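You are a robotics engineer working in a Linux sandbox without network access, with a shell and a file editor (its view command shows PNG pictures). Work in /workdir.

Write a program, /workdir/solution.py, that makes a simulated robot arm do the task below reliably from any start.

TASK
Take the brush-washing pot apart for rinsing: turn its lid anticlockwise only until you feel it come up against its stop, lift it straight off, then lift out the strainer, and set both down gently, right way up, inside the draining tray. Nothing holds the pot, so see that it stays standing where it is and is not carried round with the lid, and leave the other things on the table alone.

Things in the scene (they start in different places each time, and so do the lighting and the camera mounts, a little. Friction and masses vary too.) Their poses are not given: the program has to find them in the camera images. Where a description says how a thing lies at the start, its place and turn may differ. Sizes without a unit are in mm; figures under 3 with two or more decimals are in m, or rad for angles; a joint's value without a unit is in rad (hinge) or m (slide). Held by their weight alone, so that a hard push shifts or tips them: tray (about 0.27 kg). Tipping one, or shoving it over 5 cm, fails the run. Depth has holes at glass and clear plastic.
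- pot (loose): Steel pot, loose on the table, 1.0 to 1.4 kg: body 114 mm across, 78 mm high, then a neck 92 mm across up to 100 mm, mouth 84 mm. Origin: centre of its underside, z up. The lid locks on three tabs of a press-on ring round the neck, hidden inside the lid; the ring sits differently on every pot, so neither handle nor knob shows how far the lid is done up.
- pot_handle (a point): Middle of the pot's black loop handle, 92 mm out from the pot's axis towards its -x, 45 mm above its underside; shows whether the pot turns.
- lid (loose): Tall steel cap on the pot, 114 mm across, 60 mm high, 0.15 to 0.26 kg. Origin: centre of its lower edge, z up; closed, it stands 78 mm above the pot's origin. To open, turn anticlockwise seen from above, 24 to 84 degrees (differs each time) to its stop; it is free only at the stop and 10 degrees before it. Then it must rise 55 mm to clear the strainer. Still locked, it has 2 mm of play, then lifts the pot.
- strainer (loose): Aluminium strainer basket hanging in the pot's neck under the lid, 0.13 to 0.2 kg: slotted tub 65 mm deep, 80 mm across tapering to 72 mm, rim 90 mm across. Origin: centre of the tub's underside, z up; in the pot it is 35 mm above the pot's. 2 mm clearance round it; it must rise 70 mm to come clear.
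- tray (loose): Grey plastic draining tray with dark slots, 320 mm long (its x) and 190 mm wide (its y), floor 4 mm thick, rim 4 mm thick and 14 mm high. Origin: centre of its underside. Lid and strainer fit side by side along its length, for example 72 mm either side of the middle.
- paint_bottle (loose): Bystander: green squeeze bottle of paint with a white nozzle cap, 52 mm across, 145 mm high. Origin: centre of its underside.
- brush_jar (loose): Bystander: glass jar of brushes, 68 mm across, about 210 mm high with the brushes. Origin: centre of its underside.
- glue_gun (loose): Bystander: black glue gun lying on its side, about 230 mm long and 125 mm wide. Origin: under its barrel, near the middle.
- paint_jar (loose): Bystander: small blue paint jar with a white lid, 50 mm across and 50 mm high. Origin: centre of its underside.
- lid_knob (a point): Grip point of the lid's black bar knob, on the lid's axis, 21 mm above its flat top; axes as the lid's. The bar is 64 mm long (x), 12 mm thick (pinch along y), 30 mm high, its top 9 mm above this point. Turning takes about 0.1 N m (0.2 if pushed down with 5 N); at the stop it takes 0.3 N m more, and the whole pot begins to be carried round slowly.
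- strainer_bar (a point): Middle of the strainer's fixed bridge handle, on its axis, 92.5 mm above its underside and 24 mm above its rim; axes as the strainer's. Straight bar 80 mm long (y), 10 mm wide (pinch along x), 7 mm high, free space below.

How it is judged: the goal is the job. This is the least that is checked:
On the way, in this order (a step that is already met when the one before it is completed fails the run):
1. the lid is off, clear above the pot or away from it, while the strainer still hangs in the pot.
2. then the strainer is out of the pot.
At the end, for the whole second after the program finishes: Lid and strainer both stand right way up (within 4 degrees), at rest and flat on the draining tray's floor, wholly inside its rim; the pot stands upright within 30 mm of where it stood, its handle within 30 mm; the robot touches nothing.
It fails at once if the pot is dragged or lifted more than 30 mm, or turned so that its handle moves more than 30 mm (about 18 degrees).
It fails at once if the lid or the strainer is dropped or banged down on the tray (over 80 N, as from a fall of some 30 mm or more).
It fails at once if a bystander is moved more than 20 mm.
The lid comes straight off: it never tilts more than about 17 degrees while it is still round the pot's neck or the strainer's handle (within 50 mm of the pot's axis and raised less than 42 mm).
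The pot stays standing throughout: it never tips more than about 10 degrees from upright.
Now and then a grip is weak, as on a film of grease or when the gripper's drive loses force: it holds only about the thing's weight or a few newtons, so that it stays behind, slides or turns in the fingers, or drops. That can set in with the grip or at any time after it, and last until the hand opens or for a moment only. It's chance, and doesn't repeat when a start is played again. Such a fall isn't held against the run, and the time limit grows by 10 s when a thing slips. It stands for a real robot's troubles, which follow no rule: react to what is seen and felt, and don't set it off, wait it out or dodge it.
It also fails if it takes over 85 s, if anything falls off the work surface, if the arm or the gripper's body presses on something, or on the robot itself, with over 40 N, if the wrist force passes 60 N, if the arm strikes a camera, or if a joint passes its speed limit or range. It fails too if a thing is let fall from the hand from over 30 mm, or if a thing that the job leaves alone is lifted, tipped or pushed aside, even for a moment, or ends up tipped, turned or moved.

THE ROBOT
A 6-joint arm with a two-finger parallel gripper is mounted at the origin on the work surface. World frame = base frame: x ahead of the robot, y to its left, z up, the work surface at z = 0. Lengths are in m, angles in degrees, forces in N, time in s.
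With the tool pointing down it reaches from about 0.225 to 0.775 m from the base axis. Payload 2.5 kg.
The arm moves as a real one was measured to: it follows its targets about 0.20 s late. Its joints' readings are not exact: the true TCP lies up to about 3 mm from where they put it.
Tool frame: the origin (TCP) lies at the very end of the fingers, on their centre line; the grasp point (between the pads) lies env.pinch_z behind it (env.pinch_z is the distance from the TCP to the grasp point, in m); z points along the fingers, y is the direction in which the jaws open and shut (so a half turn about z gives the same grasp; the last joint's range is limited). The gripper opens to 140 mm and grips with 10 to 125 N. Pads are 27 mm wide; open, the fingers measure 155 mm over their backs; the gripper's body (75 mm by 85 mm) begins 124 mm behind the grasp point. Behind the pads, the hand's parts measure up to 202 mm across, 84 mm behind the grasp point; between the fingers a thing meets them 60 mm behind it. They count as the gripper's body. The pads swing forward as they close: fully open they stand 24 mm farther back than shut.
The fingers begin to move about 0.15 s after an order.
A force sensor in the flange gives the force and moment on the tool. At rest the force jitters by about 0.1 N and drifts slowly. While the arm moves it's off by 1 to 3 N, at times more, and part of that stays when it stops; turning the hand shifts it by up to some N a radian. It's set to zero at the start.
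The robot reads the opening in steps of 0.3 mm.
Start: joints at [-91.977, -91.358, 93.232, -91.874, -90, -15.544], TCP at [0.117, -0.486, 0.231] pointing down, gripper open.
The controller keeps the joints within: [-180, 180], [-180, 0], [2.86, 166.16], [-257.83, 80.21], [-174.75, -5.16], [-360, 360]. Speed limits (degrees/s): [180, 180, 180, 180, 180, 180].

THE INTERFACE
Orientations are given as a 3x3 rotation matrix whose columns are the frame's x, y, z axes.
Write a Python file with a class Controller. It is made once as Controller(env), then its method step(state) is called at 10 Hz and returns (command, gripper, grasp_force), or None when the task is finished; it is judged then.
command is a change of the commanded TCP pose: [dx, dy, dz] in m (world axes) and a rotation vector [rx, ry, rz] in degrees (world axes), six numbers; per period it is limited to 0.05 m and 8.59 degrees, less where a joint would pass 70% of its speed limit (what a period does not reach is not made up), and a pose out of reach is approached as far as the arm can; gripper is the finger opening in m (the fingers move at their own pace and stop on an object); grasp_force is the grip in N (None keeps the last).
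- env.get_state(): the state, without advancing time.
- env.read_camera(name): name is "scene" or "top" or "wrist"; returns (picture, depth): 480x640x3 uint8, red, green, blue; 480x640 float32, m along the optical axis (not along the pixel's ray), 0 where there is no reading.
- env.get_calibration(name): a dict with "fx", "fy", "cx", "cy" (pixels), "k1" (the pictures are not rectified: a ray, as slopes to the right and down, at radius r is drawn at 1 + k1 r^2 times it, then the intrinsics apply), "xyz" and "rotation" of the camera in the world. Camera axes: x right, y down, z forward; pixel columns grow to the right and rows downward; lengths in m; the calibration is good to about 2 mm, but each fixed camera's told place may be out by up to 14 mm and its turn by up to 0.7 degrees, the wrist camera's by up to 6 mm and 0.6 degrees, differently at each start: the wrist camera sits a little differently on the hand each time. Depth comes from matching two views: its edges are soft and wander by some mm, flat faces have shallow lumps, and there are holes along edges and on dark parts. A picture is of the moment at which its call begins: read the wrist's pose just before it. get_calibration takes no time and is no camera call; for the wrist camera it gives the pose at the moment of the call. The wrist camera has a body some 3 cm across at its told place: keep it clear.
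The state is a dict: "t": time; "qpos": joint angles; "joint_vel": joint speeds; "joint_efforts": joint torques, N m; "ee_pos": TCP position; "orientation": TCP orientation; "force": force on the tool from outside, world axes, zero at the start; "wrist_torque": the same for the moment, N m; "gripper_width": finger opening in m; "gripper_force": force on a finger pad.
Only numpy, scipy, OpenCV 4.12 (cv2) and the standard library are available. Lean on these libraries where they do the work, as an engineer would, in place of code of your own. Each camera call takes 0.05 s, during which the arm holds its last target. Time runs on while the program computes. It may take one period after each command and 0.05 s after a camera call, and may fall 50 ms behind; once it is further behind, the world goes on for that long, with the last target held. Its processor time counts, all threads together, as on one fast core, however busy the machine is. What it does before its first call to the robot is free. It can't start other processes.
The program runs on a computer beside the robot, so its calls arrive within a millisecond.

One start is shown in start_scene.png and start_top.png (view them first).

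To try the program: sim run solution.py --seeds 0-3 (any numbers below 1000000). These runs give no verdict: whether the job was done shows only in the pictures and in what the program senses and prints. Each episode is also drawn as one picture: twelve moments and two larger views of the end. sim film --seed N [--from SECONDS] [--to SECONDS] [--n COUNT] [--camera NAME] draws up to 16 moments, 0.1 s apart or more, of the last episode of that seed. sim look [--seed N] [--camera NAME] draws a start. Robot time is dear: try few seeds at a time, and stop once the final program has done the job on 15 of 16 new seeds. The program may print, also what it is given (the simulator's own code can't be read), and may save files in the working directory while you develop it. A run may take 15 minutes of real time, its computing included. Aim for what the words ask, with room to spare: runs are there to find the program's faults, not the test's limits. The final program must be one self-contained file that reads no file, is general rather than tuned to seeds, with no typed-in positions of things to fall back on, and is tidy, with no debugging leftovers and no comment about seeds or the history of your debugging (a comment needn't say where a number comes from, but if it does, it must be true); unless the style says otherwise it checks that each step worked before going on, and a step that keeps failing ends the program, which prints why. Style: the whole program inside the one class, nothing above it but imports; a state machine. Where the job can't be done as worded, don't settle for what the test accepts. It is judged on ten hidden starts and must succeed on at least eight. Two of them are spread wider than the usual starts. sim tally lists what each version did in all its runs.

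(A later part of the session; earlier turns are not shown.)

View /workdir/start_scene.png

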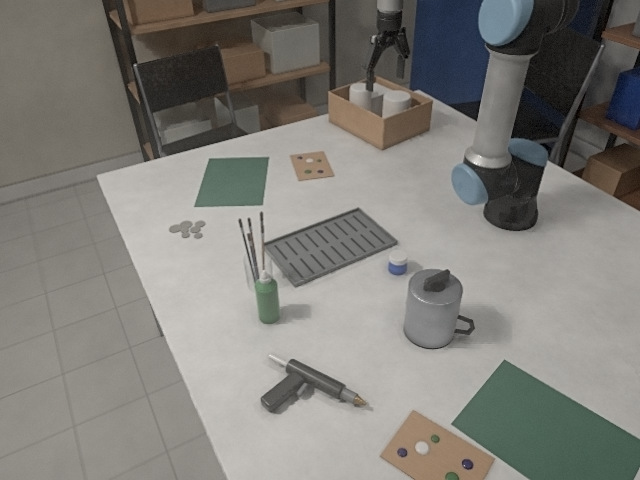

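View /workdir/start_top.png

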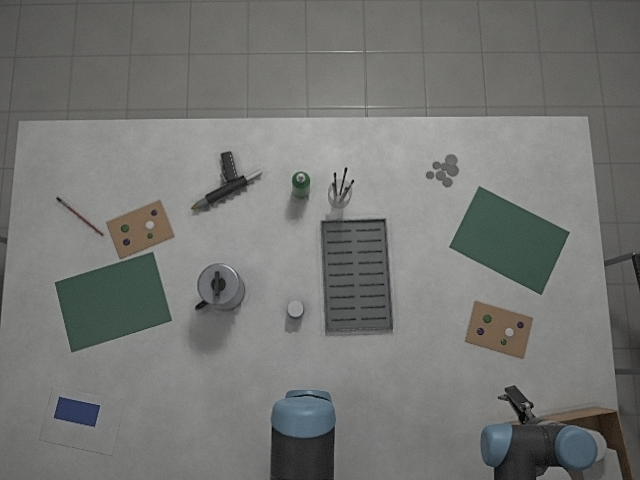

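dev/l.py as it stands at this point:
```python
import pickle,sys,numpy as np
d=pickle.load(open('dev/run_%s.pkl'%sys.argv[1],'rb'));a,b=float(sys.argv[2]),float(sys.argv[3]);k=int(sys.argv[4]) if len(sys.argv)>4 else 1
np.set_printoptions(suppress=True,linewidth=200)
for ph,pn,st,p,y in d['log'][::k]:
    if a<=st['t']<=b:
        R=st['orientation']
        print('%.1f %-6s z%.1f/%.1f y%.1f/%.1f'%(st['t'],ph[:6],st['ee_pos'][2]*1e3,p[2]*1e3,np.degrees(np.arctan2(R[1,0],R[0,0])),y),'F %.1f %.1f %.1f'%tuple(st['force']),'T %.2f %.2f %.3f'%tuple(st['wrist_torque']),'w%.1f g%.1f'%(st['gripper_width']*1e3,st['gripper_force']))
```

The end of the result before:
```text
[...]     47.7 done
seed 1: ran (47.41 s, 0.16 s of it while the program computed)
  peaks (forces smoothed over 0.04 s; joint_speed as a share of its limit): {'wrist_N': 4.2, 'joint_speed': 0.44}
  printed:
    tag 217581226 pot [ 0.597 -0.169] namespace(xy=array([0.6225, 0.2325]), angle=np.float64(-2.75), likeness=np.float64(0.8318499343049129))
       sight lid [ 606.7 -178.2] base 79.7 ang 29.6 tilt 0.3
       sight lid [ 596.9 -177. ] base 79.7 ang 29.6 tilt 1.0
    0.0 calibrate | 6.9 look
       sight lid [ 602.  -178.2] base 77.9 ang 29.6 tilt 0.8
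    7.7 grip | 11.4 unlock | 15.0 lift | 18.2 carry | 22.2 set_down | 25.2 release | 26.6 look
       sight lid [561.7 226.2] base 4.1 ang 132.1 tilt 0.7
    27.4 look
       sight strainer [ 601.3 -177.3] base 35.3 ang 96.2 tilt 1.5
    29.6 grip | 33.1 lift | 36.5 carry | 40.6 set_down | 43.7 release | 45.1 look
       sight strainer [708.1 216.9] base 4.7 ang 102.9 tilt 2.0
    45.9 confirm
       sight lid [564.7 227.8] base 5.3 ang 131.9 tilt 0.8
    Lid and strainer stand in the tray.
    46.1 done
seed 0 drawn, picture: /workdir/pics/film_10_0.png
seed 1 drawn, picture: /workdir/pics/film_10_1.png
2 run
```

View /workdir/pics/film_10_0.png

```bash
cd /workdir; python3 dev/l.py 217581227 10 22; echo; python3 dev/l.py 217581227 25.8 29;echo; python3 dev/l.py 217581227 34 39 2;echo;  python3 dev/l.py 217581227 43.5 46; echo; python3 dev/l.py 217581226 10.5 16.5; python3 dev/l.py 217581226 24 25.8
```

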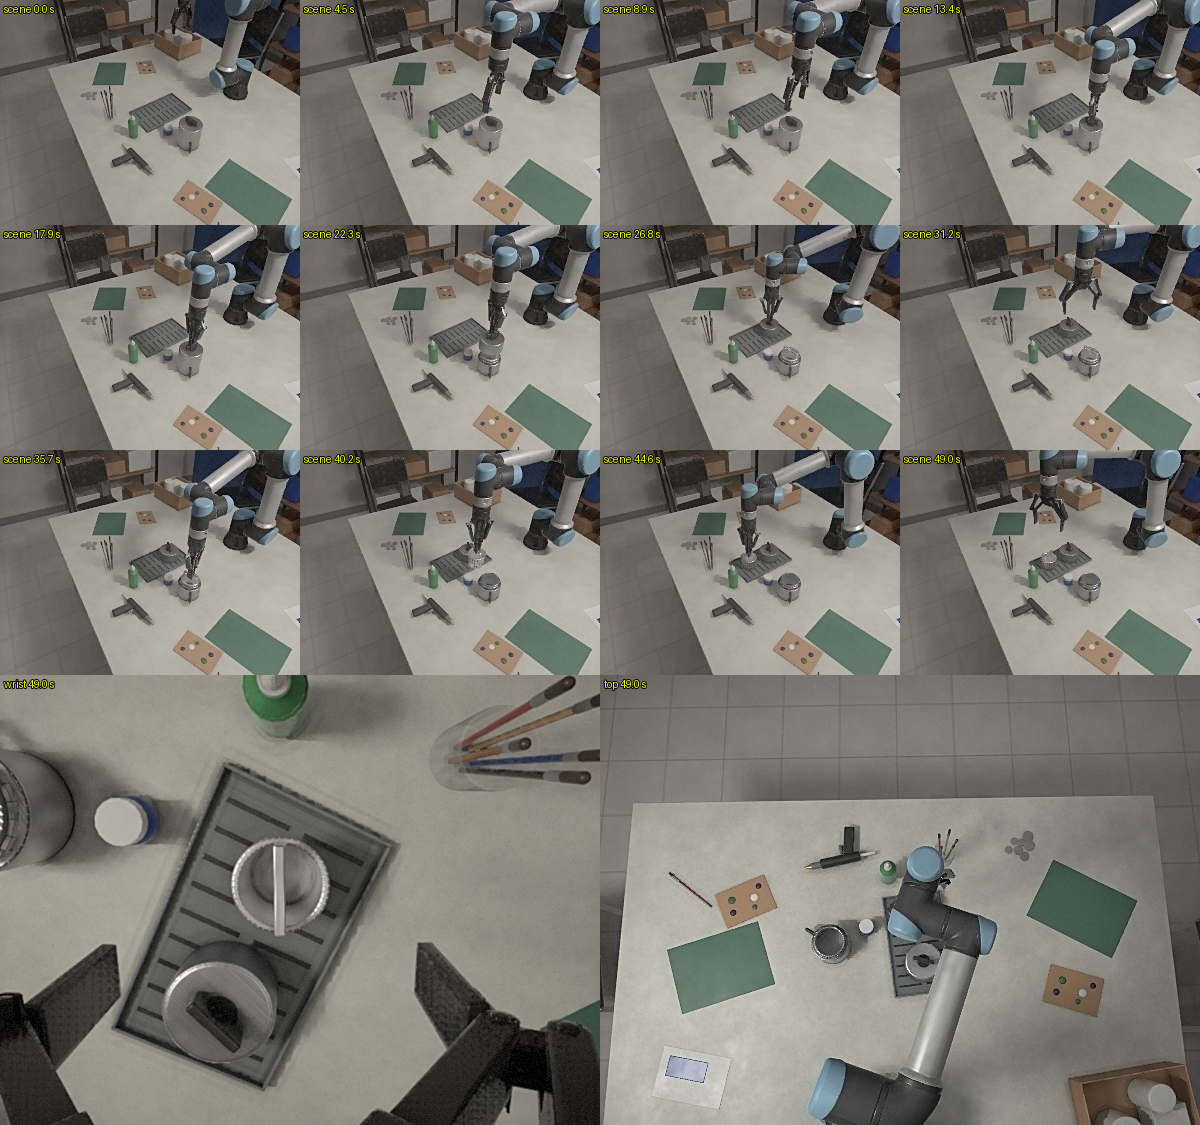

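```text
10.0 grip   z173.4/162.5 y109.0/109.0 F -2.3 -9.0 -0.4 T -0.34 0.07 0.076 w45.0 g0.0
10.1 grip   z169.7/158.5 y109.0/109.0 F -0.6 -8.9 -0.1 T -0.32 0.04 0.076 w45.0 g0.0
10.2 grip   z165.9/154.5 y109.0/109.0 F -2.0 -9.2 -0.1 T -0.34 0.04 0.092 w45.0 g0.0
10.3 grip   z161.9/150.5 y109.0/109.0 F -1.5 -9.8 0.2 T -0.35 0.06 0.079 w45.0 g0.0
10.4 grip   z157.9/146.5 y109.0/109.0 F -1.6 -8.9 0.5 T -0.33 0.06 0.087 w45.0 g0.0
10.5 grip   z153.9/143.5 y109.0/109.0 F -1.5 -9.2 0.0 T -0.33 0.06 0.078 w45.0 g0.0
10.6 grip   z150.0/143.5 y109.0/109.0 F -1.2 -9.6 0.3 T -0.32 0.05 0.088 w45.0 g0.0
10.7 grip   z146.6/143.5 y109.0/109.0 F -1.4 -9.5 1.0 T -0.34 0.06 0.078 w45.0 g0.0
10.8 grip   z144.7/143.5 y109.0/109.0 F -1.8 -9.5 0.2 T -0.33 0.06 0.078 w45.0 g0.0
10.9 grip   z144.0/143.5 y109.0/109.0 F -1.4 -9.0 0.3 T -0.31 0.04 0.072 w45.0 g0.0
11.0 grip   z143.7/143.5 y109.0/109.0 F -1.4 -9.1 0.0 T -0.33 0.05 0.073 w45.0 g0.0
11.1 grip   z143.6/143.5 y109.0/109.0 F -1.8 -9.2 -0.1 T -0.33 0.06 0.078 w35.0 g0.0
11.2 grip   z143.7/143.5 y109.0/109.0 F -1.3 -9.9 -1.0 T -0.55 -0.06 -0.019 w10.6 g27.3
11.3 grip   z143.6/143.5 y109.0/109.0 F -1.1 -9.0 0.7 T -0.25 -0.12 0.089 w9.7 g51.8
11.4 grip   z143.7/143.5 y109.0/109.0 F -1.0 -9.1 0.9 T -0.24 -0.11 0.077 w9.7 g51.8
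11.5 unlock z143.7/143.5 y109.0/109.0 F -1.0 -8.8 0.9 T -0.24 -0.12 0.096 w9.7 g51.8
11.6 unlock z143.6/143.5 y109.0/109.0 F -1.1 -8.8 0.7 T -0.25 -0.11 0.086 w9.7 g51.8
11.7 unlock z143.6/143.5 y109.0/109.0 F -1.1 -8.8 0.8 T -0.25 -0.12 0.079 w9.7 g51.8
11.8 unlock z143.6/143.5 y109.0/110.2 F -0.9 -9.0 0.6 T -0.25 -0.12 0.074 w9.7 g51.8
11.9 unlock z143.6/143.5 y109.1/111.4 F -0.7 -8.7 1.1 T -0.18 -0.06 0.053 w9.7 g51.8
12.0 unlock z143.6/143.5 y109.7/112.6 F -1.7 -8.4 0.4 T 0.10 0.26 0.012 w9.7 g51.8
12.1 unlock z143.6/143.5 y110.6/113.8 F -2.1 -7.9 1.1 T 0.08 0.58 -0.004 w9.7 g51.7
12.2 unlock z143.5/143.5 y111.7/115.0 F -2.7 -8.2 1.0 T -0.01 0.66 -0.013 w9.7 g51.7
12.3 unlock z143.5/143.5 y112.8/116.2 F -2.5 -7.7 0.8 T -0.03 0.65 -0.015 w9.7 g51.7
12.4 unlock z143.5/143.5 y114.0/117.4 F -3.2 -7.7 0.8 T -0.06 0.68 -0.013 w9.7 g51.7
12.5 unlock z143.5/143.5 y115.2/118.6 F -1.9 -7.6 0.8 T -0.04 0.65 -0.012 w9.7 g51.7
12.6 unlock z143.5/143.5 y116.4/119.8 F -2.1 -7.9 1.4 T -0.05 0.66 -0.008 w9.7 g51.7
12.7 unlock z143.5/143.5 y117.6/121.0 F -2.2 -8.2 0.8 T -0.04 0.65 -0.015 w9.7 g51.7
12.8 unlock z143.5/143.5 y118.8/122.2 F -1.9 -8.1 0.9 T -0.04 0.66 -0.013 w9.7 g51.7
12.9 unlock z143.5/143.5 y120.0/123.4 F -1.9 -8.7 1.0 T -0.05 0.67 -0.013 w9.7 g51.7
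13.0 unlock z143.5/143.5 y121.2/124.6 F -1.2 -8.8 1.0 T -0.06 0.65 -0.021 w9.7 g51.7
13.1 unlock z143.5/143.5 y122.4/125.8 F -1.8 -7.8 1.4 T -0.04 0.67 -0.018 w9.7 g51.7
13.2 unlock z143.5/143.5 y123.6/127.0 F -1.7 -8.4 1.4 T -0.03 0.66 -0.022 w9.7 g51.7
13.3 unlock z143.5/143.5 y124.8/128.2 F -1.7 -8.8 1.2 T -0.05 0.67 -0.021 w9.7 g51.7
13.4 unlock z143.5/143.5 y126.0/129.4 F -1.9 -7.5 1.4 T -0.02 0.68 -0.019 w9.7 g51.7
13.5 unlock z143.5/143.5 y127.2/130.6 F -2.0 -7.2 1.5 T -0.02 0.70 -0.031 w9.7 g51.7
13.6 unlock z143.5/143.5 y128.4/131.8 F -1.4 -7.9 0.8 T -0.02 0.66 -0.010 w9.7 g51.7
13.7 unlock z143.5/143.5 y129.6/133.0 F -1.3 -7.8 0.9 T -0.03 0.65 -0.024 w9.7 g51.7
13.8 unlock z143.5/143.5 y130.8/134.2 F -1.1 -8.3 1.2 T -0.03 0.65 -0.015 w9.7 g51.7
13.9 unlock z143.5/143.5 y132.0/135.4 F -1.6 -8.0 1.3 T -0.02 0.67 -0.032 w9.7 g51.7
14.0 unlock z143.5/143.5 y133.2/136.6 F -1.3 -7.6 1.5 T -0.01 0.66 -0.032 w9.7 g51.7
14.1 unlock z143.5/143.5 y134.4/137.8 F -0.8 -7.8 1.6 T 0.00 0.64 -0.029 w9.7 g51.7
14.2 unlock z143.5/143.5 y135.6/139.0 F -0.8 -7.9 1.3 T 0.01 0.67 -0.017 w9.7 g51.7
14.3 unlock z143.5/143.5 y136.8/140.2 F -1.0 -7.6 1.7 T -0.00 0.68 -0.053 w9.7 g51.7
14.4 unlock z143.5/143.5 y138.0/141.4 F -0.3 -7.8 1.5 T -0.01 0.66 -0.031 w9.7 g51.8
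14.5 unlock z143.5/143.5 y139.2/142.6 F -0.5 -7.5 1.8 T -0.01 0.67 -0.029 w9.7 g51.8
14.6 unlock z143.5/143.5 y140.4/143.8 F -0.5 -8.1 1.3 T -0.00 0.66 -0.036 w9.7 g51.8
14.7 unlock z143.5/143.5 y141.6/145.0 F -0.5 -7.8 1.2 T 0.00 0.69 -0.027 w9.7 g51.8
14.8 unlock z143.5/143.5 y142.8/146.2 F -0.4 -7.4 1.6 T 0.01 0.66 -0.033 w9.7 g51.8
14.9 unlock z143.5/143.5 y144.0/147.4 F 0.1 -8.1 1.0 T -0.01 0.64 -0.035 w9.7 g51.8
15.0 unlock z143.5/143.5 y145.2/148.6 F -0.4 -7.7 1.0 T 0.01 0.66 -0.031 w9.7 g51.8
15.1 unlock z143.5/143.5 y146.4/149.8 F -0.3 -7.3 1.7 T 0.01 0.67 -0.033 w9.7 g51.8
15.2 unlock z143.5/143.5 y147.6/151.0 F 0.1 -7.5 1.5 T -0.01 0.66 -0.046 w9.7 g51.8
15.3 unlock z143.5/143.5 y148.8/152.2 F 0.1 -7.6 1.4 T 0.01 0.65 -0.039 w9.7 g51.8
15.4 unlock z143.5/143.5 y150.0/153.4 F -0.3 -7.6 1.7 T 0.02 0.65 -0.041 w9.7 g51.8
15.5 unlock z143.5/143.5 y151.2/154.6 F -0.5 -7.5 1.6 T 0.02 0.67 -0.025 w9.7 g51.8
15.6 unlock z143.5/143.5 y152.4/155.8 F 1.5 -7.3 2.0 T 0.01 0.64 -0.032 w9.7 g51.8
15.7 unlock z143.5/143.5 y153.6/157.0 F 1.3 -6.6 2.0 T 0.04 0.66 -0.043 w9.7 g51.8
15.8 unlock z143.5/143.5 y154.8/158.2 F 0.5 -6.8 1.6 T 0.06 0.68 -0.054 w9.7 g51.8
15.9 unlock z143.5/143.5 y156.0/159.4 F 0.6 -6.3 1.3 T 0.04 0.69 -0.060 w9.7 g51.8
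16.0 unlock z143.5/143.5 y157.2/160.6 F 0.3 -6.6 1.7 T 0.04 0.68 -0.069 w9.7 g51.8
16.1 unlock z143.5/143.5 y158.4/161.8 F 0.8 -6.5 1.9 T 0.05 0.71 -0.060 w9.7 g51.8
16.2 unlock z143.5/143.5 y159.6/163.0 F 0.7 -6.8 1.8 T 0.04 0.72 -0.048 w9.7 g51.8
16.3 unlock z143.5/143.5 y160.8/164.2 F 0.4 -6.5 2.0 T 0.04 0.74 -0.075 w9.7 g51.8
16.4 unlock z143.5/143.5 y162.0/165.4 F 0.2 -7.1 1.8 T 0.03 0.74 -0.073 w9.7 g51.9
16.5 unlock z143.5/143.5 y163.2/166.6 F 0.9 -6.0 1.9 T 0.03 0.73 -0.062 w9.7 g51.9
16.6 unlock z143.5/143.5 y164.4/167.8 F 0.7 -6.4 1.6 T 0.03 0.75 -0.046 w9.7 g51.9
16.7 unlock z143.5/143.5 y165.6/169.0 F 0.5 -5.5 1.5 T 0.04 0.77 -0.070 w9.7 g51.9
16.8 unlock z143.5/143.5 y166.8/170.2 F 1.1 -6.1 1.7 T 0.02 0.77 -0.075 w9.7 g51.9
16.9 unlock z143.5/143.5 y168.0/171.4 F 1.3 -6.5 1.7 T -0.01 0.75 -0.073 w9.7 g51.9
17.0 unlock z143.5/143.5 y169.2/172.6 F 1.0 -6.4 2.2 T 0.00 0.76 -0.052 w9.7 g51.9
17.1 unlock z143.5/143.5 y170.4/173.8 F 1.1 -5.7 2.8 T 0.02 0.78 -0.069 w9.7 g51.9
17.2 unlock z143.5/143.5 y171.6/175.0 F 1.0 -6.0 1.7 T 0.01 0.80 -0.077 w9.7 g51.9
17.3 unlock z143.5/143.5 y172.8/176.2 F 0.9 -6.0 1.9 T 0.02 0.81 -0.069 w9.7 g51.9
17.4 unlock z143.5/143.5 y174.0/177.4 F 0.9 -6.2 1.3 T 0.01 0.81 -0.082 w9.7 g51.9
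17.5 unlock z143.5/143.5 y175.2/178.6 F 1.0 -6.0 1.1 T -0.03 0.82 -0.078 w9.7 g51.9
17.6 unlock z143.5/143.5 y176.4/179.8 F 0.9 -5.5 1.2 T 0.01 0.84 -0.100 w9.7 g51.9
17.7 unlock z143.5/143.5 y177.6/181.0 F 0.2 -4.8 1.8 T 0.01 0.82 -0.098 w9.7 g51.9
17.8 unlock z143.5/143.5 y178.8/182.2 F 0.9 -5.3 2.2 T 0.04 0.84 -0.098 w9.7 g51.9
17.9 unlock z143.5/143.5 y-180.0/183.4 F 1.4 -4.7 2.0 T 0.02 0.83 -0.091 w9.7 g51.9
18.0 unlock z143.5/143.5 y-178.8/184.6 F 1.0 -5.1 2.1 T 0.00 0.84 -0.091 w9.7 g51.9
18.1 unlock z143.5/143.5 y-177.6/185.8 F 1.6 -4.9 2.2 T 0.01 0.85 -0.085 w9.7 g51.9
18.2 unlock z143.6/143.5 y-176.4/179.6 F 2.0 -4.6 2.2 T 0.45 0.37 -0.261 w9.7 g51.9
18.3 unlock z143.7/143.5 y-175.7/179.6 F 3.4 -3.8 2.0 T 0.58 0.15 -0.406 w9.7 g51.9
18.4 unlock z143.7/143.5 y-177.5/179.6 F 3.7 -7.6 1.9 T -0.84 -0.33 0.128 w9.7 g51.8
18.5 unlock z143.7/143.5 y-179.1/179.6 F 3.8 -8.3 1.8 T -1.04 -0.17 0.162 w9.7 g51.8
18.6 unlock z143.6/143.5 y-179.9/179.6 F 3.5 -8.0 1.6 T -1.05 -0.15 0.162 w9.7 g51.8
18.7 lift   z143.7/143.5 y179.8/179.6 F 3.5 -8.2 1.5 T -1.06 -0.11 0.158 w9.7 g51.8
18.8 lift   z143.6/143.5 y179.7/179.6 F 3.4 -7.9 1.4 T -1.06 -0.10 0.145 w9.7 g51.8
18.9 lift   z143.6/143.5 y179.6/179.6 F 3.6 -8.2 1.3 T -1.07 -0.10 0.157 w9.7 g51.8
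19.0 lift   z143.6/144.5 y179.6/179.6 F 3.7 -8.5 1.3 T -1.08 -0.13 0.158 w9.7 g51.8
19.1 lift   z143.7/145.5 y179.6/179.6 F 3.6 -8.2 0.9 T -1.02 -0.10 0.135 w9.7 g51.8
19.2 lift   z143.9/146.5 y179.6/179.6 F 3.2 -5.9 -1.8 T -0.19 -0.10 0.047 w9.7 g51.5
19.3 lift   z144.7/147.5 y179.6/179.6 F 3.0 -6.4 -2.4 T -0.24 -0.10 0.041 w9.7 g51.5
19.4 lift   z145.6/148.5 y179.6/179.6 F 3.1 -6.5 -2.3 T -0.25 -0.10 0.040 w9.7 g51.5
19.5 lift   z146.5/149.5 y179.6/179.6 F 3.4 -6.3 -1.8 T -0.24 -0.11 0.037 w9.7 g51.5
19.6 lift   z147.5/150.5 y179.6/179.6 F 3.8 -5.9 -1.9 T -0.22 -0.11 0.029 w9.7 g51.5
19.7 lift   z148.5/151.5 y179.6/179.6 F 3.1 -6.2 -1.5 T -0.25 -0.13 0.047 w9.7 g51.5
19.8 lift   z149.5/152.5 y179.6/179.6 F 3.1 -6.6 -1.7 T -0.25 -0.11 0.044 w9.7 g51.5
19.9 lift   z150.5/153.8 y179.6/179.6 F 3.4 -6.5 -1.8 T -0.24 -0.11 0.037 w9.7 g51.5
20.0 lift   z151.5/155.3 y179.6/179.6 F 3.2 -6.1 -2.3 T -0.23 -0.10 0.040 w9.7 g51.5
20.1 lift   z152.6/157.1 y179.6/179.6 F 3.3 -6.1 -1.9 T -0.23 -0.11 0.043 w9.7 g51.5
20.2 lift   z154.0/159.4 y179.6/179.6 F 2.9 -6.4 -2.0 T -0.23 -0.09 0.045 w9.7 g51.5
20.3 lift   z155.6/162.2 y179.6/179.6 F 3.6 -6.5 -2.1 T -0.25 -0.12 0.050 w9.7 g51.5
20.4 lift   z157.5/165.6 y179.6/179.6 F 3.6 -6.6 -2.3 T -0.25 -0.13 0.042 w9.7 g51.5
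20.5 lift   z159.9/169.8 y179.6/179.6 F 3.2 -6.6 -2.2 T -0.25 -0.12 0.044 w9.7 g51.5
20.6 lift   z162.9/174.9 y179.6/179.6 F 3.9 -6.3 -2.7 T -0.24 -0.11 0.051 w9.7 g51.5
20.7 lift   z166.5/180.9 y179.6/179.6 F 3.3 -6.5 -2.8 T -0.25 -0.11 0.030 w9.7 g51.5
20.8 lift   z170.9/186.9 y179.6/179.6 F 2.7 -6.7 -2.3 T -0.26 -0.11 0.040 w9.7 g51.5
20.9 lift   z176.1/192.9 y179.6/179.6 F 2.5 -6.7 -3.3 T -0.24 -0.10 0.040 w9.7 g51.5
21.0 lift   z181.8/198.9 y179.6/179.6 F 3.1 -6.1 -2.1 T -0.25 -0.12 0.044 w9.7 g51.5
21.1 lift   z187.7/204.9 y179.6/179.6 F 3.8 -6.1 -2.3 T -0.23 -0.10 0.044 w9.7 g51.5
21.2 lift   z193.7/210.9 y179.6/179.6 F 4.3 -6.8 -1.3 T -0.25 -0.10 0.029 w9.7 g51.5
21.3 lift   z199.7/216.9 y179.6/179.6 F 2.6 -5.5 -2.5 T -0.23 -0.08 0.037 w9.7 g51.5
21.4 lift   z205.7/216.9 y179.6/179.6 F 3.6 -5.5 -1.7 T -0.22 -0.13 0.040 w9.7 g51.5
21.5 lift   z211.4/216.9 y179.6/179.6 F 3.0 -6.4 -2.0 T -0.24 -0.12 0.030 w9.7 g51.5
21.6 lift   z214.7/216.9 y179.6/179.6 F 3.3 -6.2 -2.2 T -0.23 -0.11 0.049 w9.7 g51.5
21.7 lift   z216.0/216.9 y179.6/179.6 F 3.5 -6.3 -2.3 T -0.24 -0.12 0.051 w9.7 g51.5
21.8 carry  z216.5/215.5 y179.6/179.6 F 3.8 -5.9 -2.2 T -0.22 -0.12 0.052 w9.7 g51.5
21.9 carry  z216.6/211.3 y179.6/175.6 F 3.4 -6.1 -1.8 T -0.22 -0.12 0.041 w9.7 g51.5

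25.8 set_do z93.5/88.0 y74.7/74.7 F -4.5 -8.2 -1.4 T -0.29 0.15 0.076 w9.7 g51.5
25.9 set_do z91.5/86.0 y74.7/74.7 F -3.9 -7.9 -1.7 T -0.29 0.16 0.090 w9.7 g51.5
26.0 set_do z89.6/84.0 y74.7/74.7 F -4.2 -8.1 -0.9 T -0.29 0.16 0.084 w9.7 g51.5
26.1 set_do z87.6/82.0 y74.7/74.7 F -3.7 -8.5 -1.3 T -0.30 0.15 0.087 w9.7 g51.5
26.2 set_do z85.6/80.0 y74.7/74.7 F -4.5 -8.1 -2.2 T -0.30 0.15 0.096 w9.7 g51.5
26.3 set_do z83.6/78.0 y74.7/74.7 F -4.3 -8.5 -2.1 T -0.29 0.15 0.095 w9.7 g51.5
26.4 set_do z81.6/76.0 y74.7/74.7 F -4.2 -8.7 -1.7 T -0.30 0.17 0.093 w9.7 g51.5
26.5 set_do z79.6/76.0 y74.7/74.7 F -4.3 -7.8 -1.6 T -0.30 0.16 0.090 w9.7 g51.5
26.6 set_do z77.7/76.0 y74.7/74.7 F -4.6 -8.2 -2.1 T -0.32 0.16 0.082 w9.7 g51.5
26.7 set_do z76.6/76.0 y74.7/74.7 F -4.3 -8.3 -2.1 T -0.30 0.16 0.091 w9.7 g51.5
26.8 set_do z76.1/75.4 y74.7/74.7 F -4.1 -8.5 -1.8 T -0.30 0.14 0.099 w9.7 g51.5
26.9 set_do z75.9/74.8 y74.7/74.7 F -4.1 -8.4 -1.9 T -0.29 0.15 0.094 w9.7 g51.5
27.0 set_do z75.6/74.2 y74.7/74.7 F -3.9 -8.6 -1.6 T -0.30 0.13 0.091 w9.7 g51.5
27.1 set_do z75.1/73.6 y74.7/74.7 F -3.7 -8.1 -2.3 T -0.29 0.14 0.079 w9.7 g51.5
27.2 set_do z74.6/73.0 y74.7/74.7 F -4.0 -8.0 -2.0 T -0.31 0.14 0.084 w9.7 g51.5
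27.3 set_do z74.0/72.4 y74.7/74.7 F -3.6 -7.9 -2.2 T -0.29 0.14 0.088 w9.7 g51.5
27.4 set_do z73.4/71.8 y74.7/74.7 F -3.7 -8.0 -1.7 T -0.30 0.14 0.067 w9.7 g51.5
27.5 set_do z72.8/71.2 y74.7/74.7 F -3.6 -7.6 -1.5 T -0.29 0.15 0.080 w9.7 g51.5
27.6 set_do z72.2/70.6 y74.7/74.7 F -4.1 -7.6 -1.5 T -0.28 0.14 0.088 w9.7 g51.5
27.7 set_do z71.6/70.0 y74.7/74.7 F -4.0 -7.8 -2.0 T -0.30 0.14 0.070 w9.7 g51.5
27.8 set_do z71.0/69.4 y74.7/74.7 F -4.1 -8.0 -1.7 T -0.29 0.17 0.093 w9.7 g51.5
27.9 set_do z70.4/68.8 y74.7/74.7 F -4.1 -8.1 -1.7 T -0.28 0.16 0.074 w9.7 g51.5
28.0 set_do z69.8/68.2 y74.7/74.7 F -4.3 -7.8 -1.7 T -0.30 0.16 0.078 w9.7 g51.5
28.1 set_do z69.3/69.3 y74.7/74.7 F -3.7 -7.7 2.4 T -0.17 0.03 0.070 w9.7 g51.9
28.2 releas z69.1/69.3 y74.7/74.7 F -3.6 -6.9 6.0 T 0.08 0.18 0.069 w9.7 g52.2
28.3 releas z69.2/69.3 y74.7/74.7 F -3.9 -7.3 3.1 T -0.07 0.18 0.067 w9.7 g52.0
28.4 releas z69.2/69.3 y74.7/74.7 F -4.2 -7.8 0.3 T -0.28 0.13 0.076 w19.8 g0.0
28.5 releas z69.3/73.5 y74.7/74.7 F -4.0 -8.2 0.2 T -0.30 0.15 0.081 w43.5 g0.0
28.6 releas z69.5/85.1 y74.7/74.7 F -3.8 -7.9 -0.5 T -0.29 0.13 0.074 w45.0 g0.0
28.7 releas z71.8/102.3 y74.7/74.7 F -3.4 -7.4 -1.0 T -0.28 0.13 0.076 w45.0 g0.0
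28.8 releas z78.6/123.6 y74.7/74.7 F -4.5 -8.8 -2.0 T -0.28 0.17 0.090 w45.0 g0.0
28.9 releas z90.9/147.4 y74.7/74.7 F -3.7 -8.1 -1.4 T -0.29 0.14 0.079 w45.0 g0.0

34.1 grip   z144.6/134.5 y105.1/105.1 F -1.8 -9.1 0.8 T -0.34 0.06 0.079 w35.9 g0.0
34.3 grip   z137.7/126.5 y105.1/105.1 F -1.5 -9.3 -0.8 T -0.33 0.04 0.096 w35.9 g0.0
34.5 grip   z129.9/118.5 y105.1/105.1 F -1.4 -8.6 1.0 T -0.33 0.06 0.085 w35.9 g0.0
34.7 grip   z121.9/111.5 y105.1/105.1 F -1.5 -9.0 0.8 T -0.33 0.05 0.092 w35.9 g0.0
34.9 grip   z114.6/111.5 y105.1/105.1 F -1.8 -8.6 -0.4 T -0.33 0.05 0.093 w35.9 g0.0
35.1 grip   z112.0/111.5 y105.1/105.1 F -1.2 -9.1 -0.2 T -0.32 0.04 0.079 w35.9 g0.0
35.3 grip   z111.6/111.5 y105.1/105.1 F -1.7 -9.0 -0.3 T -0.32 0.07 0.082 w26.1 g0.0
35.5 grip   z111.8/111.5 y105.1/105.1 F -1.6 -9.1 2.3 T -0.33 0.00 0.098 w7.3 g50.6
35.7 lift   z111.8/111.5 y105.1/105.1 F -1.7 -9.3 2.4 T -0.32 0.01 0.090 w7.3 g50.6
35.9 lift   z111.8/112.5 y105.1/105.1 F -1.8 -9.1 2.6 T -0.31 0.02 0.077 w7.3 g50.6
36.1 lift   z112.0/114.5 y105.1/105.1 F -1.9 -9.3 -1.7 T -0.33 0.06 0.090 w7.3 g50.2
36.3 lift   z113.6/116.5 y105.1/105.1 F -1.6 -9.1 -2.0 T -0.32 0.04 0.093 w7.3 g50.2
36.5 lift   z115.5/118.5 y105.1/105.1 F -1.4 -9.1 -2.3 T -0.33 0.08 0.092 w7.3 g50.2
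36.7 lift   z117.5/120.5 y105.1/105.1 F -2.2 -9.0 -1.9 T -0.32 0.07 0.072 w7.3 g50.2
36.9 lift   z119.6/123.3 y105.1/105.1 F -1.2 -8.7 -1.8 T -0.34 0.05 0.085 w7.3 g50.2
37.1 lift   z122.0/127.4 y105.1/105.1 F -1.6 -9.2 -1.9 T -0.34 0.06 0.088 w7.3 g50.2
37.3 lift   z125.6/133.6 y105.1/105.1 F -1.8 -9.7 -2.0 T -0.35 0.06 0.106 w7.3 g50.2
37.5 lift   z130.9/142.9 y105.1/105.1 F -1.7 -9.7 -2.3 T -0.33 0.06 0.084 w7.3 g50.2
37.7 lift   z138.9/154.9 y105.1/105.1 F -2.0 -9.5 -1.8 T -0.35 0.07 0.081 w7.3 g50.2
37.9 lift   z149.8/166.9 y105.1/105.1 F -2.1 -9.3 -1.4 T -0.33 0.07 0.084 w7.3 g50.2
38.1 lift   z161.7/178.9 y105.1/105.1 F -2.0 -9.7 -1.8 T -0.35 0.05 0.092 w7.3 g50.2
38.3 lift   z173.7/190.9 y105.1/105.1 F -1.3 -8.2 -1.4 T -0.30 0.07 0.095 w7.3 g50.2
38.5 lift   z185.7/202.9 y105.1/105.1 F -2.0 -9.1 -1.5 T -0.33 0.07 0.090 w7.3 g50.2
38.7 lift   z197.4/202.9 y105.1/105.1 F -1.4 -9.1 -1.6 T -0.33 0.05 0.103 w7.3 g50.2
38.9 lift   z202.0/202.9 y105.1/105.1 F -1.4 -9.0 -1.8 T -0.34 0.04 0.087 w7.3 g50.2

43.5 set_do z94.5/89.0 y31.4/31.4 F -5.8 -4.8 -1.5 T -0.18 0.22 0.053 w7.3 g50.2
43.6 set_do z92.5/87.0 y31.4/31.4 F -5.5 -4.9 -1.4 T -0.18 0.20 0.060 w7.3 g50.2
43.7 set_do z90.5/87.0 y31.4/31.4 F -6.4 -5.1 -1.6 T -0.17 0.23 0.069 w7.3 g50.2
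43.8 set_do z88.7/87.0 y31.4/31.4 F -5.4 -4.8 -1.6 T -0.19 0.20 0.067 w7.3 g50.2
43.9 set_do z87.5/87.0 y31.4/31.4 F -5.5 -5.2 -1.8 T -0.21 0.18 0.070 w7.3 g50.2
44.0 set_do z87.1/86.4 y31.4/31.4 F -5.7 -5.6 -1.4 T -0.20 0.20 0.078 w7.3 g50.2
44.1 set_do z86.9/85.8 y31.4/31.4 F -5.5 -5.5 -1.4 T -0.21 0.19 0.064 w7.3 g50.2
44.2 set_do z86.6/85.2 y31.4/31.4 F -5.3 -5.3 -1.8 T -0.21 0.20 0.078 w7.3 g50.2
44.3 set_do z86.1/84.6 y31.4/31.4 F -5.8 -5.1 -1.7 T -0.20 0.19 0.052 w7.3 g50.2
44.4 set_do z85.5/84.0 y31.4/31.4 F -6.1 -5.1 -1.6 T -0.19 0.22 0.072 w7.3 g50.2
44.5 set_do z84.9/83.4 y31.4/31.4 F -5.4 -4.9 -1.7 T -0.19 0.20 0.055 w7.3 g50.2
44.6 set_do z84.4/82.8 y31.4/31.4 F -5.7 -5.3 -1.4 T -0.21 0.20 0.073 w7.3 g50.2
44.7 set_do z83.8/82.2 y31.4/31.4 F -5.7 -5.0 -1.7 T -0.18 0.21 0.062 w7.3 g50.2
44.8 set_do z83.1/81.6 y31.4/31.4 F -5.8 -5.1 -1.4 T -0.19 0.20 0.078 w7.3 g50.2
44.9 set_do z82.5/81.0 y31.4/31.4 F -5.8 -4.7 -1.6 T -0.19 0.20 0.062 w7.3 g50.2
45.0 set_do z81.9/80.4 y31.4/31.4 F -5.4 -5.3 -1.3 T -0.19 0.20 0.069 w7.3 g50.2
45.1 set_do z81.4/79.8 y31.4/31.4 F -5.7 -5.5 -1.7 T -0.21 0.21 0.060 w7.3 g50.2
45.2 set_do z81.0/81.0 y31.4/31.4 F -6.9 -3.6 4.6 T 0.34 0.61 0.052 w7.3 g50.8
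45.3 releas z80.9/81.0 y31.4/31.4 F -8.7 -2.8 8.5 T 0.55 1.25 0.062 w7.3 g51.3
45.4 releas z81.0/81.0 y31.4/31.4 F -7.4 -3.9 4.1 T 0.27 0.74 0.056 w7.3 g50.8
45.5 releas z80.9/81.0 y31.4/31.4 F -5.9 -5.5 -0.3 T -0.21 0.19 0.066 w17.3 g0.0
45.6 releas z80.9/84.9 y31.4/31.4 F -5.8 -5.4 -0.1 T -0.21 0.19 0.073 w35.9 g0.0
45.7 releas z81.1/95.7 y31.4/31.4 F -5.6 -4.8 -0.4 T -0.19 0.22 0.080 w35.9 g0.0
45.8 releas z83.2/111.8 y31.4/31.4 F -5.9 -5.0 -1.0 T -0.18 0.21 0.069 w35.9 g0.0
45.9 releas z89.6/131.8 y31.4/31.4 F -5.9 -4.3 -1.3 T -0.18 0.20 0.065 w35.9 g0.0

10.5 grip   z150.3/143.9 y29.6/29.6 F 1.0 5.2 0.2 T 0.02 0.02 0.096 w45.0 g0.0
10.6 grip   z147.0/143.9 y29.6/29.6 F 1.0 5.3 -0.6 T 0.01 -0.01 0.074 w45.0 g0.0
10.7 grip   z145.0/143.9 y29.6/29.6 F 0.3 5.1 0.1 T 0.01 0.01 0.086 w45.0 g0.0
10.8 grip   z144.3/143.9 y29.6/29.6 F 0.2 5.2 0.1 T 0.02 -0.01 0.079 w45.0 g0.0
10.9 grip   z144.1/143.9 y29.6/29.6 F 0.7 5.3 0.3 T 0.02 0.02 0.079 w45.0 g0.0
11.0 grip   z144.0/143.9 y29.6/29.6 F 0.5 5.2 0.1 T -0.00 -0.00 0.078 w35.0 g0.0
11.1 grip   z143.9/143.9 y29.6/29.6 F 3.1 3.8 4.4 T -0.36 -0.60 -0.041 w10.6 g27.5
11.2 grip   z144.1/143.9 y29.6/29.6 F 1.4 4.4 1.6 T -0.18 -0.22 0.080 w9.7 g50.2
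11.3 grip   z144.1/143.9 y29.6/29.6 F 1.4 4.4 1.4 T -0.18 -0.21 0.059 w9.7 g50.2
11.4 unlock z144.1/143.9 y29.6/29.6 F 1.5 4.3 1.3 T -0.19 -0.19 0.086 w9.7 g50.2
11.5 unlock z144.1/143.9 y29.6/29.6 F 1.5 4.3 1.4 T -0.18 -0.19 0.064 w9.7 g50.2
11.6 unlock z144.1/143.9 y29.6/29.6 F 1.2 4.4 1.5 T -0.16 -0.19 0.057 w9.7 g50.2
11.7 unlock z144.1/143.9 y29.6/30.8 F 1.5 4.4 1.4 T -0.18 -0.20 0.069 w9.7 g50.2
11.8 unlock z144.1/143.9 y29.7/32.0 F 1.3 4.6 1.3 T -0.09 -0.22 0.014 w9.7 g50.2
11.9 unlock z144.1/143.9 y30.2/33.2 F 0.5 5.1 2.3 T 0.01 0.02 -0.061 w9.7 g50.3
12.0 unlock z144.1/143.9 y31.1/34.4 F 0.8 4.4 2.1 T 0.03 0.07 -0.056 w9.7 g50.3
12.1 unlock z144.1/143.9 y32.2/35.6 F 0.1 5.1 1.9 T 0.06 0.09 -0.052 w9.7 g50.3
12.2 unlock z144.1/143.9 y33.4/36.8 F 0.1 5.6 2.6 T 0.06 0.09 -0.028 w9.7 g50.3
12.3 unlock z144.1/143.9 y34.6/38.0 F 0.0 5.4 2.6 T 0.08 0.08 -0.038 w9.7 g50.3
12.4 unlock z144.1/143.9 y35.8/39.2 F -0.4 5.2 2.8 T 0.10 0.06 -0.032 w9.7 g50.3
12.5 unlock z144.1/143.9 y37.0/40.4 F -0.5 5.9 3.5 T 0.13 0.04 -0.022 w9.7 g50.3
12.6 unlock z144.1/143.9 y38.2/41.6 F -0.3 6.2 2.8 T 0.15 0.04 -0.036 w9.7 g50.3
12.7 unlock z144.1/143.9 y39.4/42.8 F -0.4 5.6 3.2 T 0.15 0.04 -0.038 w9.7 g50.3
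12.8 unlock z144.1/143.9 y40.6/44.0 F -0.5 6.1 2.2 T 0.17 0.03 -0.045 w9.7 g50.3
12.9 unlock z144.1/143.9 y41.8/45.2 F 0.3 5.9 2.1 T 0.20 0.03 -0.038 w9.7 g50.3
13.0 unlock z144.1/143.9 y43.0/46.4 F -0.3 5.0 2.9 T 0.21 0.03 -0.047 w9.7 g50.3
13.1 unlock z144.1/143.9 y44.2/47.6 F -0.4 6.5 2.6 T 0.23 0.03 -0.033 w9.7 g50.3
13.2 unlock z144.1/143.9 y45.4/48.8 F -0.5 6.1 3.2 T 0.26 0.02 -0.032 w9.7 g50.3
13.3 unlock z144.1/143.9 y46.6/50.0 F 0.1 6.7 2.4 T 0.29 0.01 -0.021 w9.7 g50.3
13.4 unlock z144.1/143.9 y47.8/51.2 F -0.5 5.8 2.3 T 0.30 0.01 -0.038 w9.7 g50.3
13.5 unlock z144.1/143.9 y49.0/52.4 F -0.4 6.6 3.0 T 0.31 0.00 -0.035 w9.7 g50.3
13.6 unlock z144.1/143.9 y50.2/53.6 F -0.3 6.1 2.2 T 0.33 0.01 -0.039 w9.7 g50.3
13.7 unlock z144.1/143.9 y51.4/54.8 F -0.7 6.7 2.1 T 0.36 0.01 -0.030 w9.7 g50.3
13.8 unlock z144.1/143.9 y52.6/56.0 F -0.0 6.3 1.9 T 0.37 0.01 -0.034 w9.7 g50.3
13.9 unlock z144.1/143.9 y53.8/57.2 F -0.7 6.6 2.0 T 0.37 0.02 -0.040 w9.7 g50.3
14.0 unlock z144.1/143.9 y55.0/58.4 F -0.5 6.4 2.3 T 0.41 0.01 -0.041 w9.7 g50.3
14.1 unlock z144.1/143.9 y56.2/59.6 F -0.7 6.5 2.8 T 0.44 0.02 -0.049 w9.7 g50.3
14.2 unlock z144.1/143.9 y57.4/60.8 F -0.6 6.8 3.0 T 0.45 0.02 -0.036 w9.7 g50.3
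14.3 unlock z144.1/143.9 y58.6/62.0 F -1.1 6.7 2.6 T 0.46 0.01 -0.036 w9.7 g50.3
14.4 unlock z144.1/143.9 y59.8/63.2 F -1.4 7.2 2.5 T 0.48 -0.01 -0.046 w9.7 g50.3
14.5 unlock z144.1/143.9 y60.9/56.9 F 0.1 7.0 1.5 T 0.36 -0.44 -0.391 w9.7 g50.3
14.6 unlock z144.1/143.9 y61.7/56.9 F 0.1 7.1 2.2 T 0.40 -0.36 -0.372 w9.7 g50.3
14.7 unlock z144.1/143.9 y59.9/56.9 F -2.0 6.0 3.2 T 0.14 0.41 0.212 w9.7 g50.4
14.8 unlock z144.1/143.9 y58.2/56.9 F -1.9 5.7 2.5 T 0.16 0.37 0.232 w9.7 g50.4
14.9 unlock z144.1/143.9 y57.5/56.9 F -2.3 6.1 2.9 T 0.16 0.36 0.243 w9.7 g50.4
15.0 lift   z144.1/143.9 y57.1/56.9 F -2.2 5.6 2.9 T 0.17 0.37 0.239 w9.7 g50.3
15.1 lift   z144.1/143.9 y57.0/56.9 F -2.2 5.6 2.7 T 0.15 0.37 0.218 w9.7 g50.4
15.2 lift   z144.1/143.9 y57.0/56.9 F -2.3 5.6 2.7 T 0.16 0.36 0.225 w9.7 g50.4
15.3 lift   z144.1/144.9 y57.0/56.9 F -2.1 5.8 2.7 T 0.16 0.36 0.224 w9.7 g50.3
15.4 lift   z144.1/145.9 y57.0/56.9 F -1.8 5.6 1.5 T 0.12 0.26 0.168 w9.7 g50.2
15.5 lift   z144.3/146.9 y57.0/56.9 F -1.5 6.2 -1.9 T 0.14 0.13 0.116 w9.7 g49.9
15.6 lift   z144.9/147.9 y57.0/56.9 F -1.5 5.7 -2.8 T -0.00 0.02 0.086 w9.7 g49.8
15.7 lift   z145.8/148.9 y56.9/56.9 F -1.9 5.8 -2.9 T -0.01 0.02 0.084 w9.7 g49.8
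15.8 lift   z146.8/149.9 y57.0/56.9 F -1.3 6.2 -3.0 T 0.01 0.02 0.091 w9.7 g49.8
15.9 lift   z147.8/150.9 y56.9/56.9 F -1.8 6.3 -3.1 T 0.01 0.03 0.099 w9.7 g49.8
16.0 lift   z148.8/151.9 y57.0/56.9 F -1.7 5.4 -2.6 T 0.01 0.02 0.089 w9.7 g49.8
16.1 lift   z149.8/152.9 y56.9/56.9 F -1.9 5.1 -2.6 T 0.01 0.01 0.086 w9.7 g49.8
16.2 lift   z150.8/154.1 y56.9/56.9 F -1.8 5.6 -2.7 T 0.01 0.01 0.078 w9.7 g49.8
16.3 lift   z151.8/155.6 y56.9/56.9 F -1.4 6.2 -2.7 T 0.01 0.02 0.089 w9.7 g49.8
16.4 lift   z152.9/157.5 y56.9/56.9 F -1.4 5.6 -2.7 T 0.02 0.02 0.079 w9.7 g49.8
24.0 set_do z76.5/75.4 y131.6/131.6 F -4.5 4.6 -2.4 T -0.01 0.02 0.032 w9.7 g49.8
24.1 set_do z76.0/74.8 y131.6/131.6 F -4.7 4.1 -2.6 T -0.00 0.04 0.036 w9.7 g49.8
24.2 set_do z75.5/74.2 y131.6/131.6 F -4.8 4.1 -2.2 T -0.00 0.04 0.044 w9.7 g49.8
24.3 set_do z75.0/73.6 y131.6/131.6 F -4.6 4.1 -2.1 T -0.01 0.04 0.049 w9.7 g49.8
24.4 set_do z74.4/73.0 y131.6/131.6 F -4.8 4.4 -2.5 T -0.00 0.03 0.056 w9.7 g49.8
24.5 set_do z73.9/72.4 y131.6/131.6 F -4.4 4.4 -2.5 T -0.01 0.02 0.036 w9.7 g49.8
24.6 set_do z73.3/71.8 y131.6/131.6 F -4.3 4.3 -2.2 T -0.00 0.02 0.041 w9.7 g49.8
24.7 set_do z72.6/71.2 y131.6/131.6 F -4.6 4.6 -2.4 T -0.01 0.03 0.040 w9.7 g49.8
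24.8 set_do z72.1/70.6 y131.6/131.6 F -4.3 4.4 -2.1 T -0.00 0.03 0.038 w9.7 g49.8
24.9 set_do z71.5/70.0 y131.6/131.6 F -4.4 4.0 -2.3 T 0.00 0.02 0.027 w9.7 g49.8
25.0 set_do z70.9/69.4 y131.6/131.6 F -4.0 3.9 -2.3 T -0.00 0.02 0.034 w9.7 g49.8
25.1 set_do z70.4/70.4 y131.6/131.6 F -3.6 4.1 0.8 T -0.05 -0.01 0.046 w9.7 g50.1
25.2 releas z70.2/70.4 y131.6/131.6 F -3.9 3.9 4.0 T -0.09 0.16 0.058 w9.7 g50.4
25.3 releas z70.3/70.4 y131.6/131.6 F -3.9 4.0 2.3 T -0.04 0.16 0.056 w9.7 g50.3
25.4 releas z70.2/70.4 y131.6/131.6 F -4.3 4.2 0.3 T 0.00 0.02 0.036 w19.8 g0.0
25.5 releas z70.3/74.6 y131.6/131.6 F -4.2 4.5 0.3 T 0.00 0.03 0.029 w43.5 g0.0
25.6 releas z70.5/86.0 y131.6/131.6 F -4.3 4.4 0.2 T 0.00 0.02 0.041 w45.0 g0.0
25.7 releas z72.8/103.2 y131.6/131.6 F -3.6 3.9 -1.0 T -0.00 0.03 0.031 w45.0 g0.0
```

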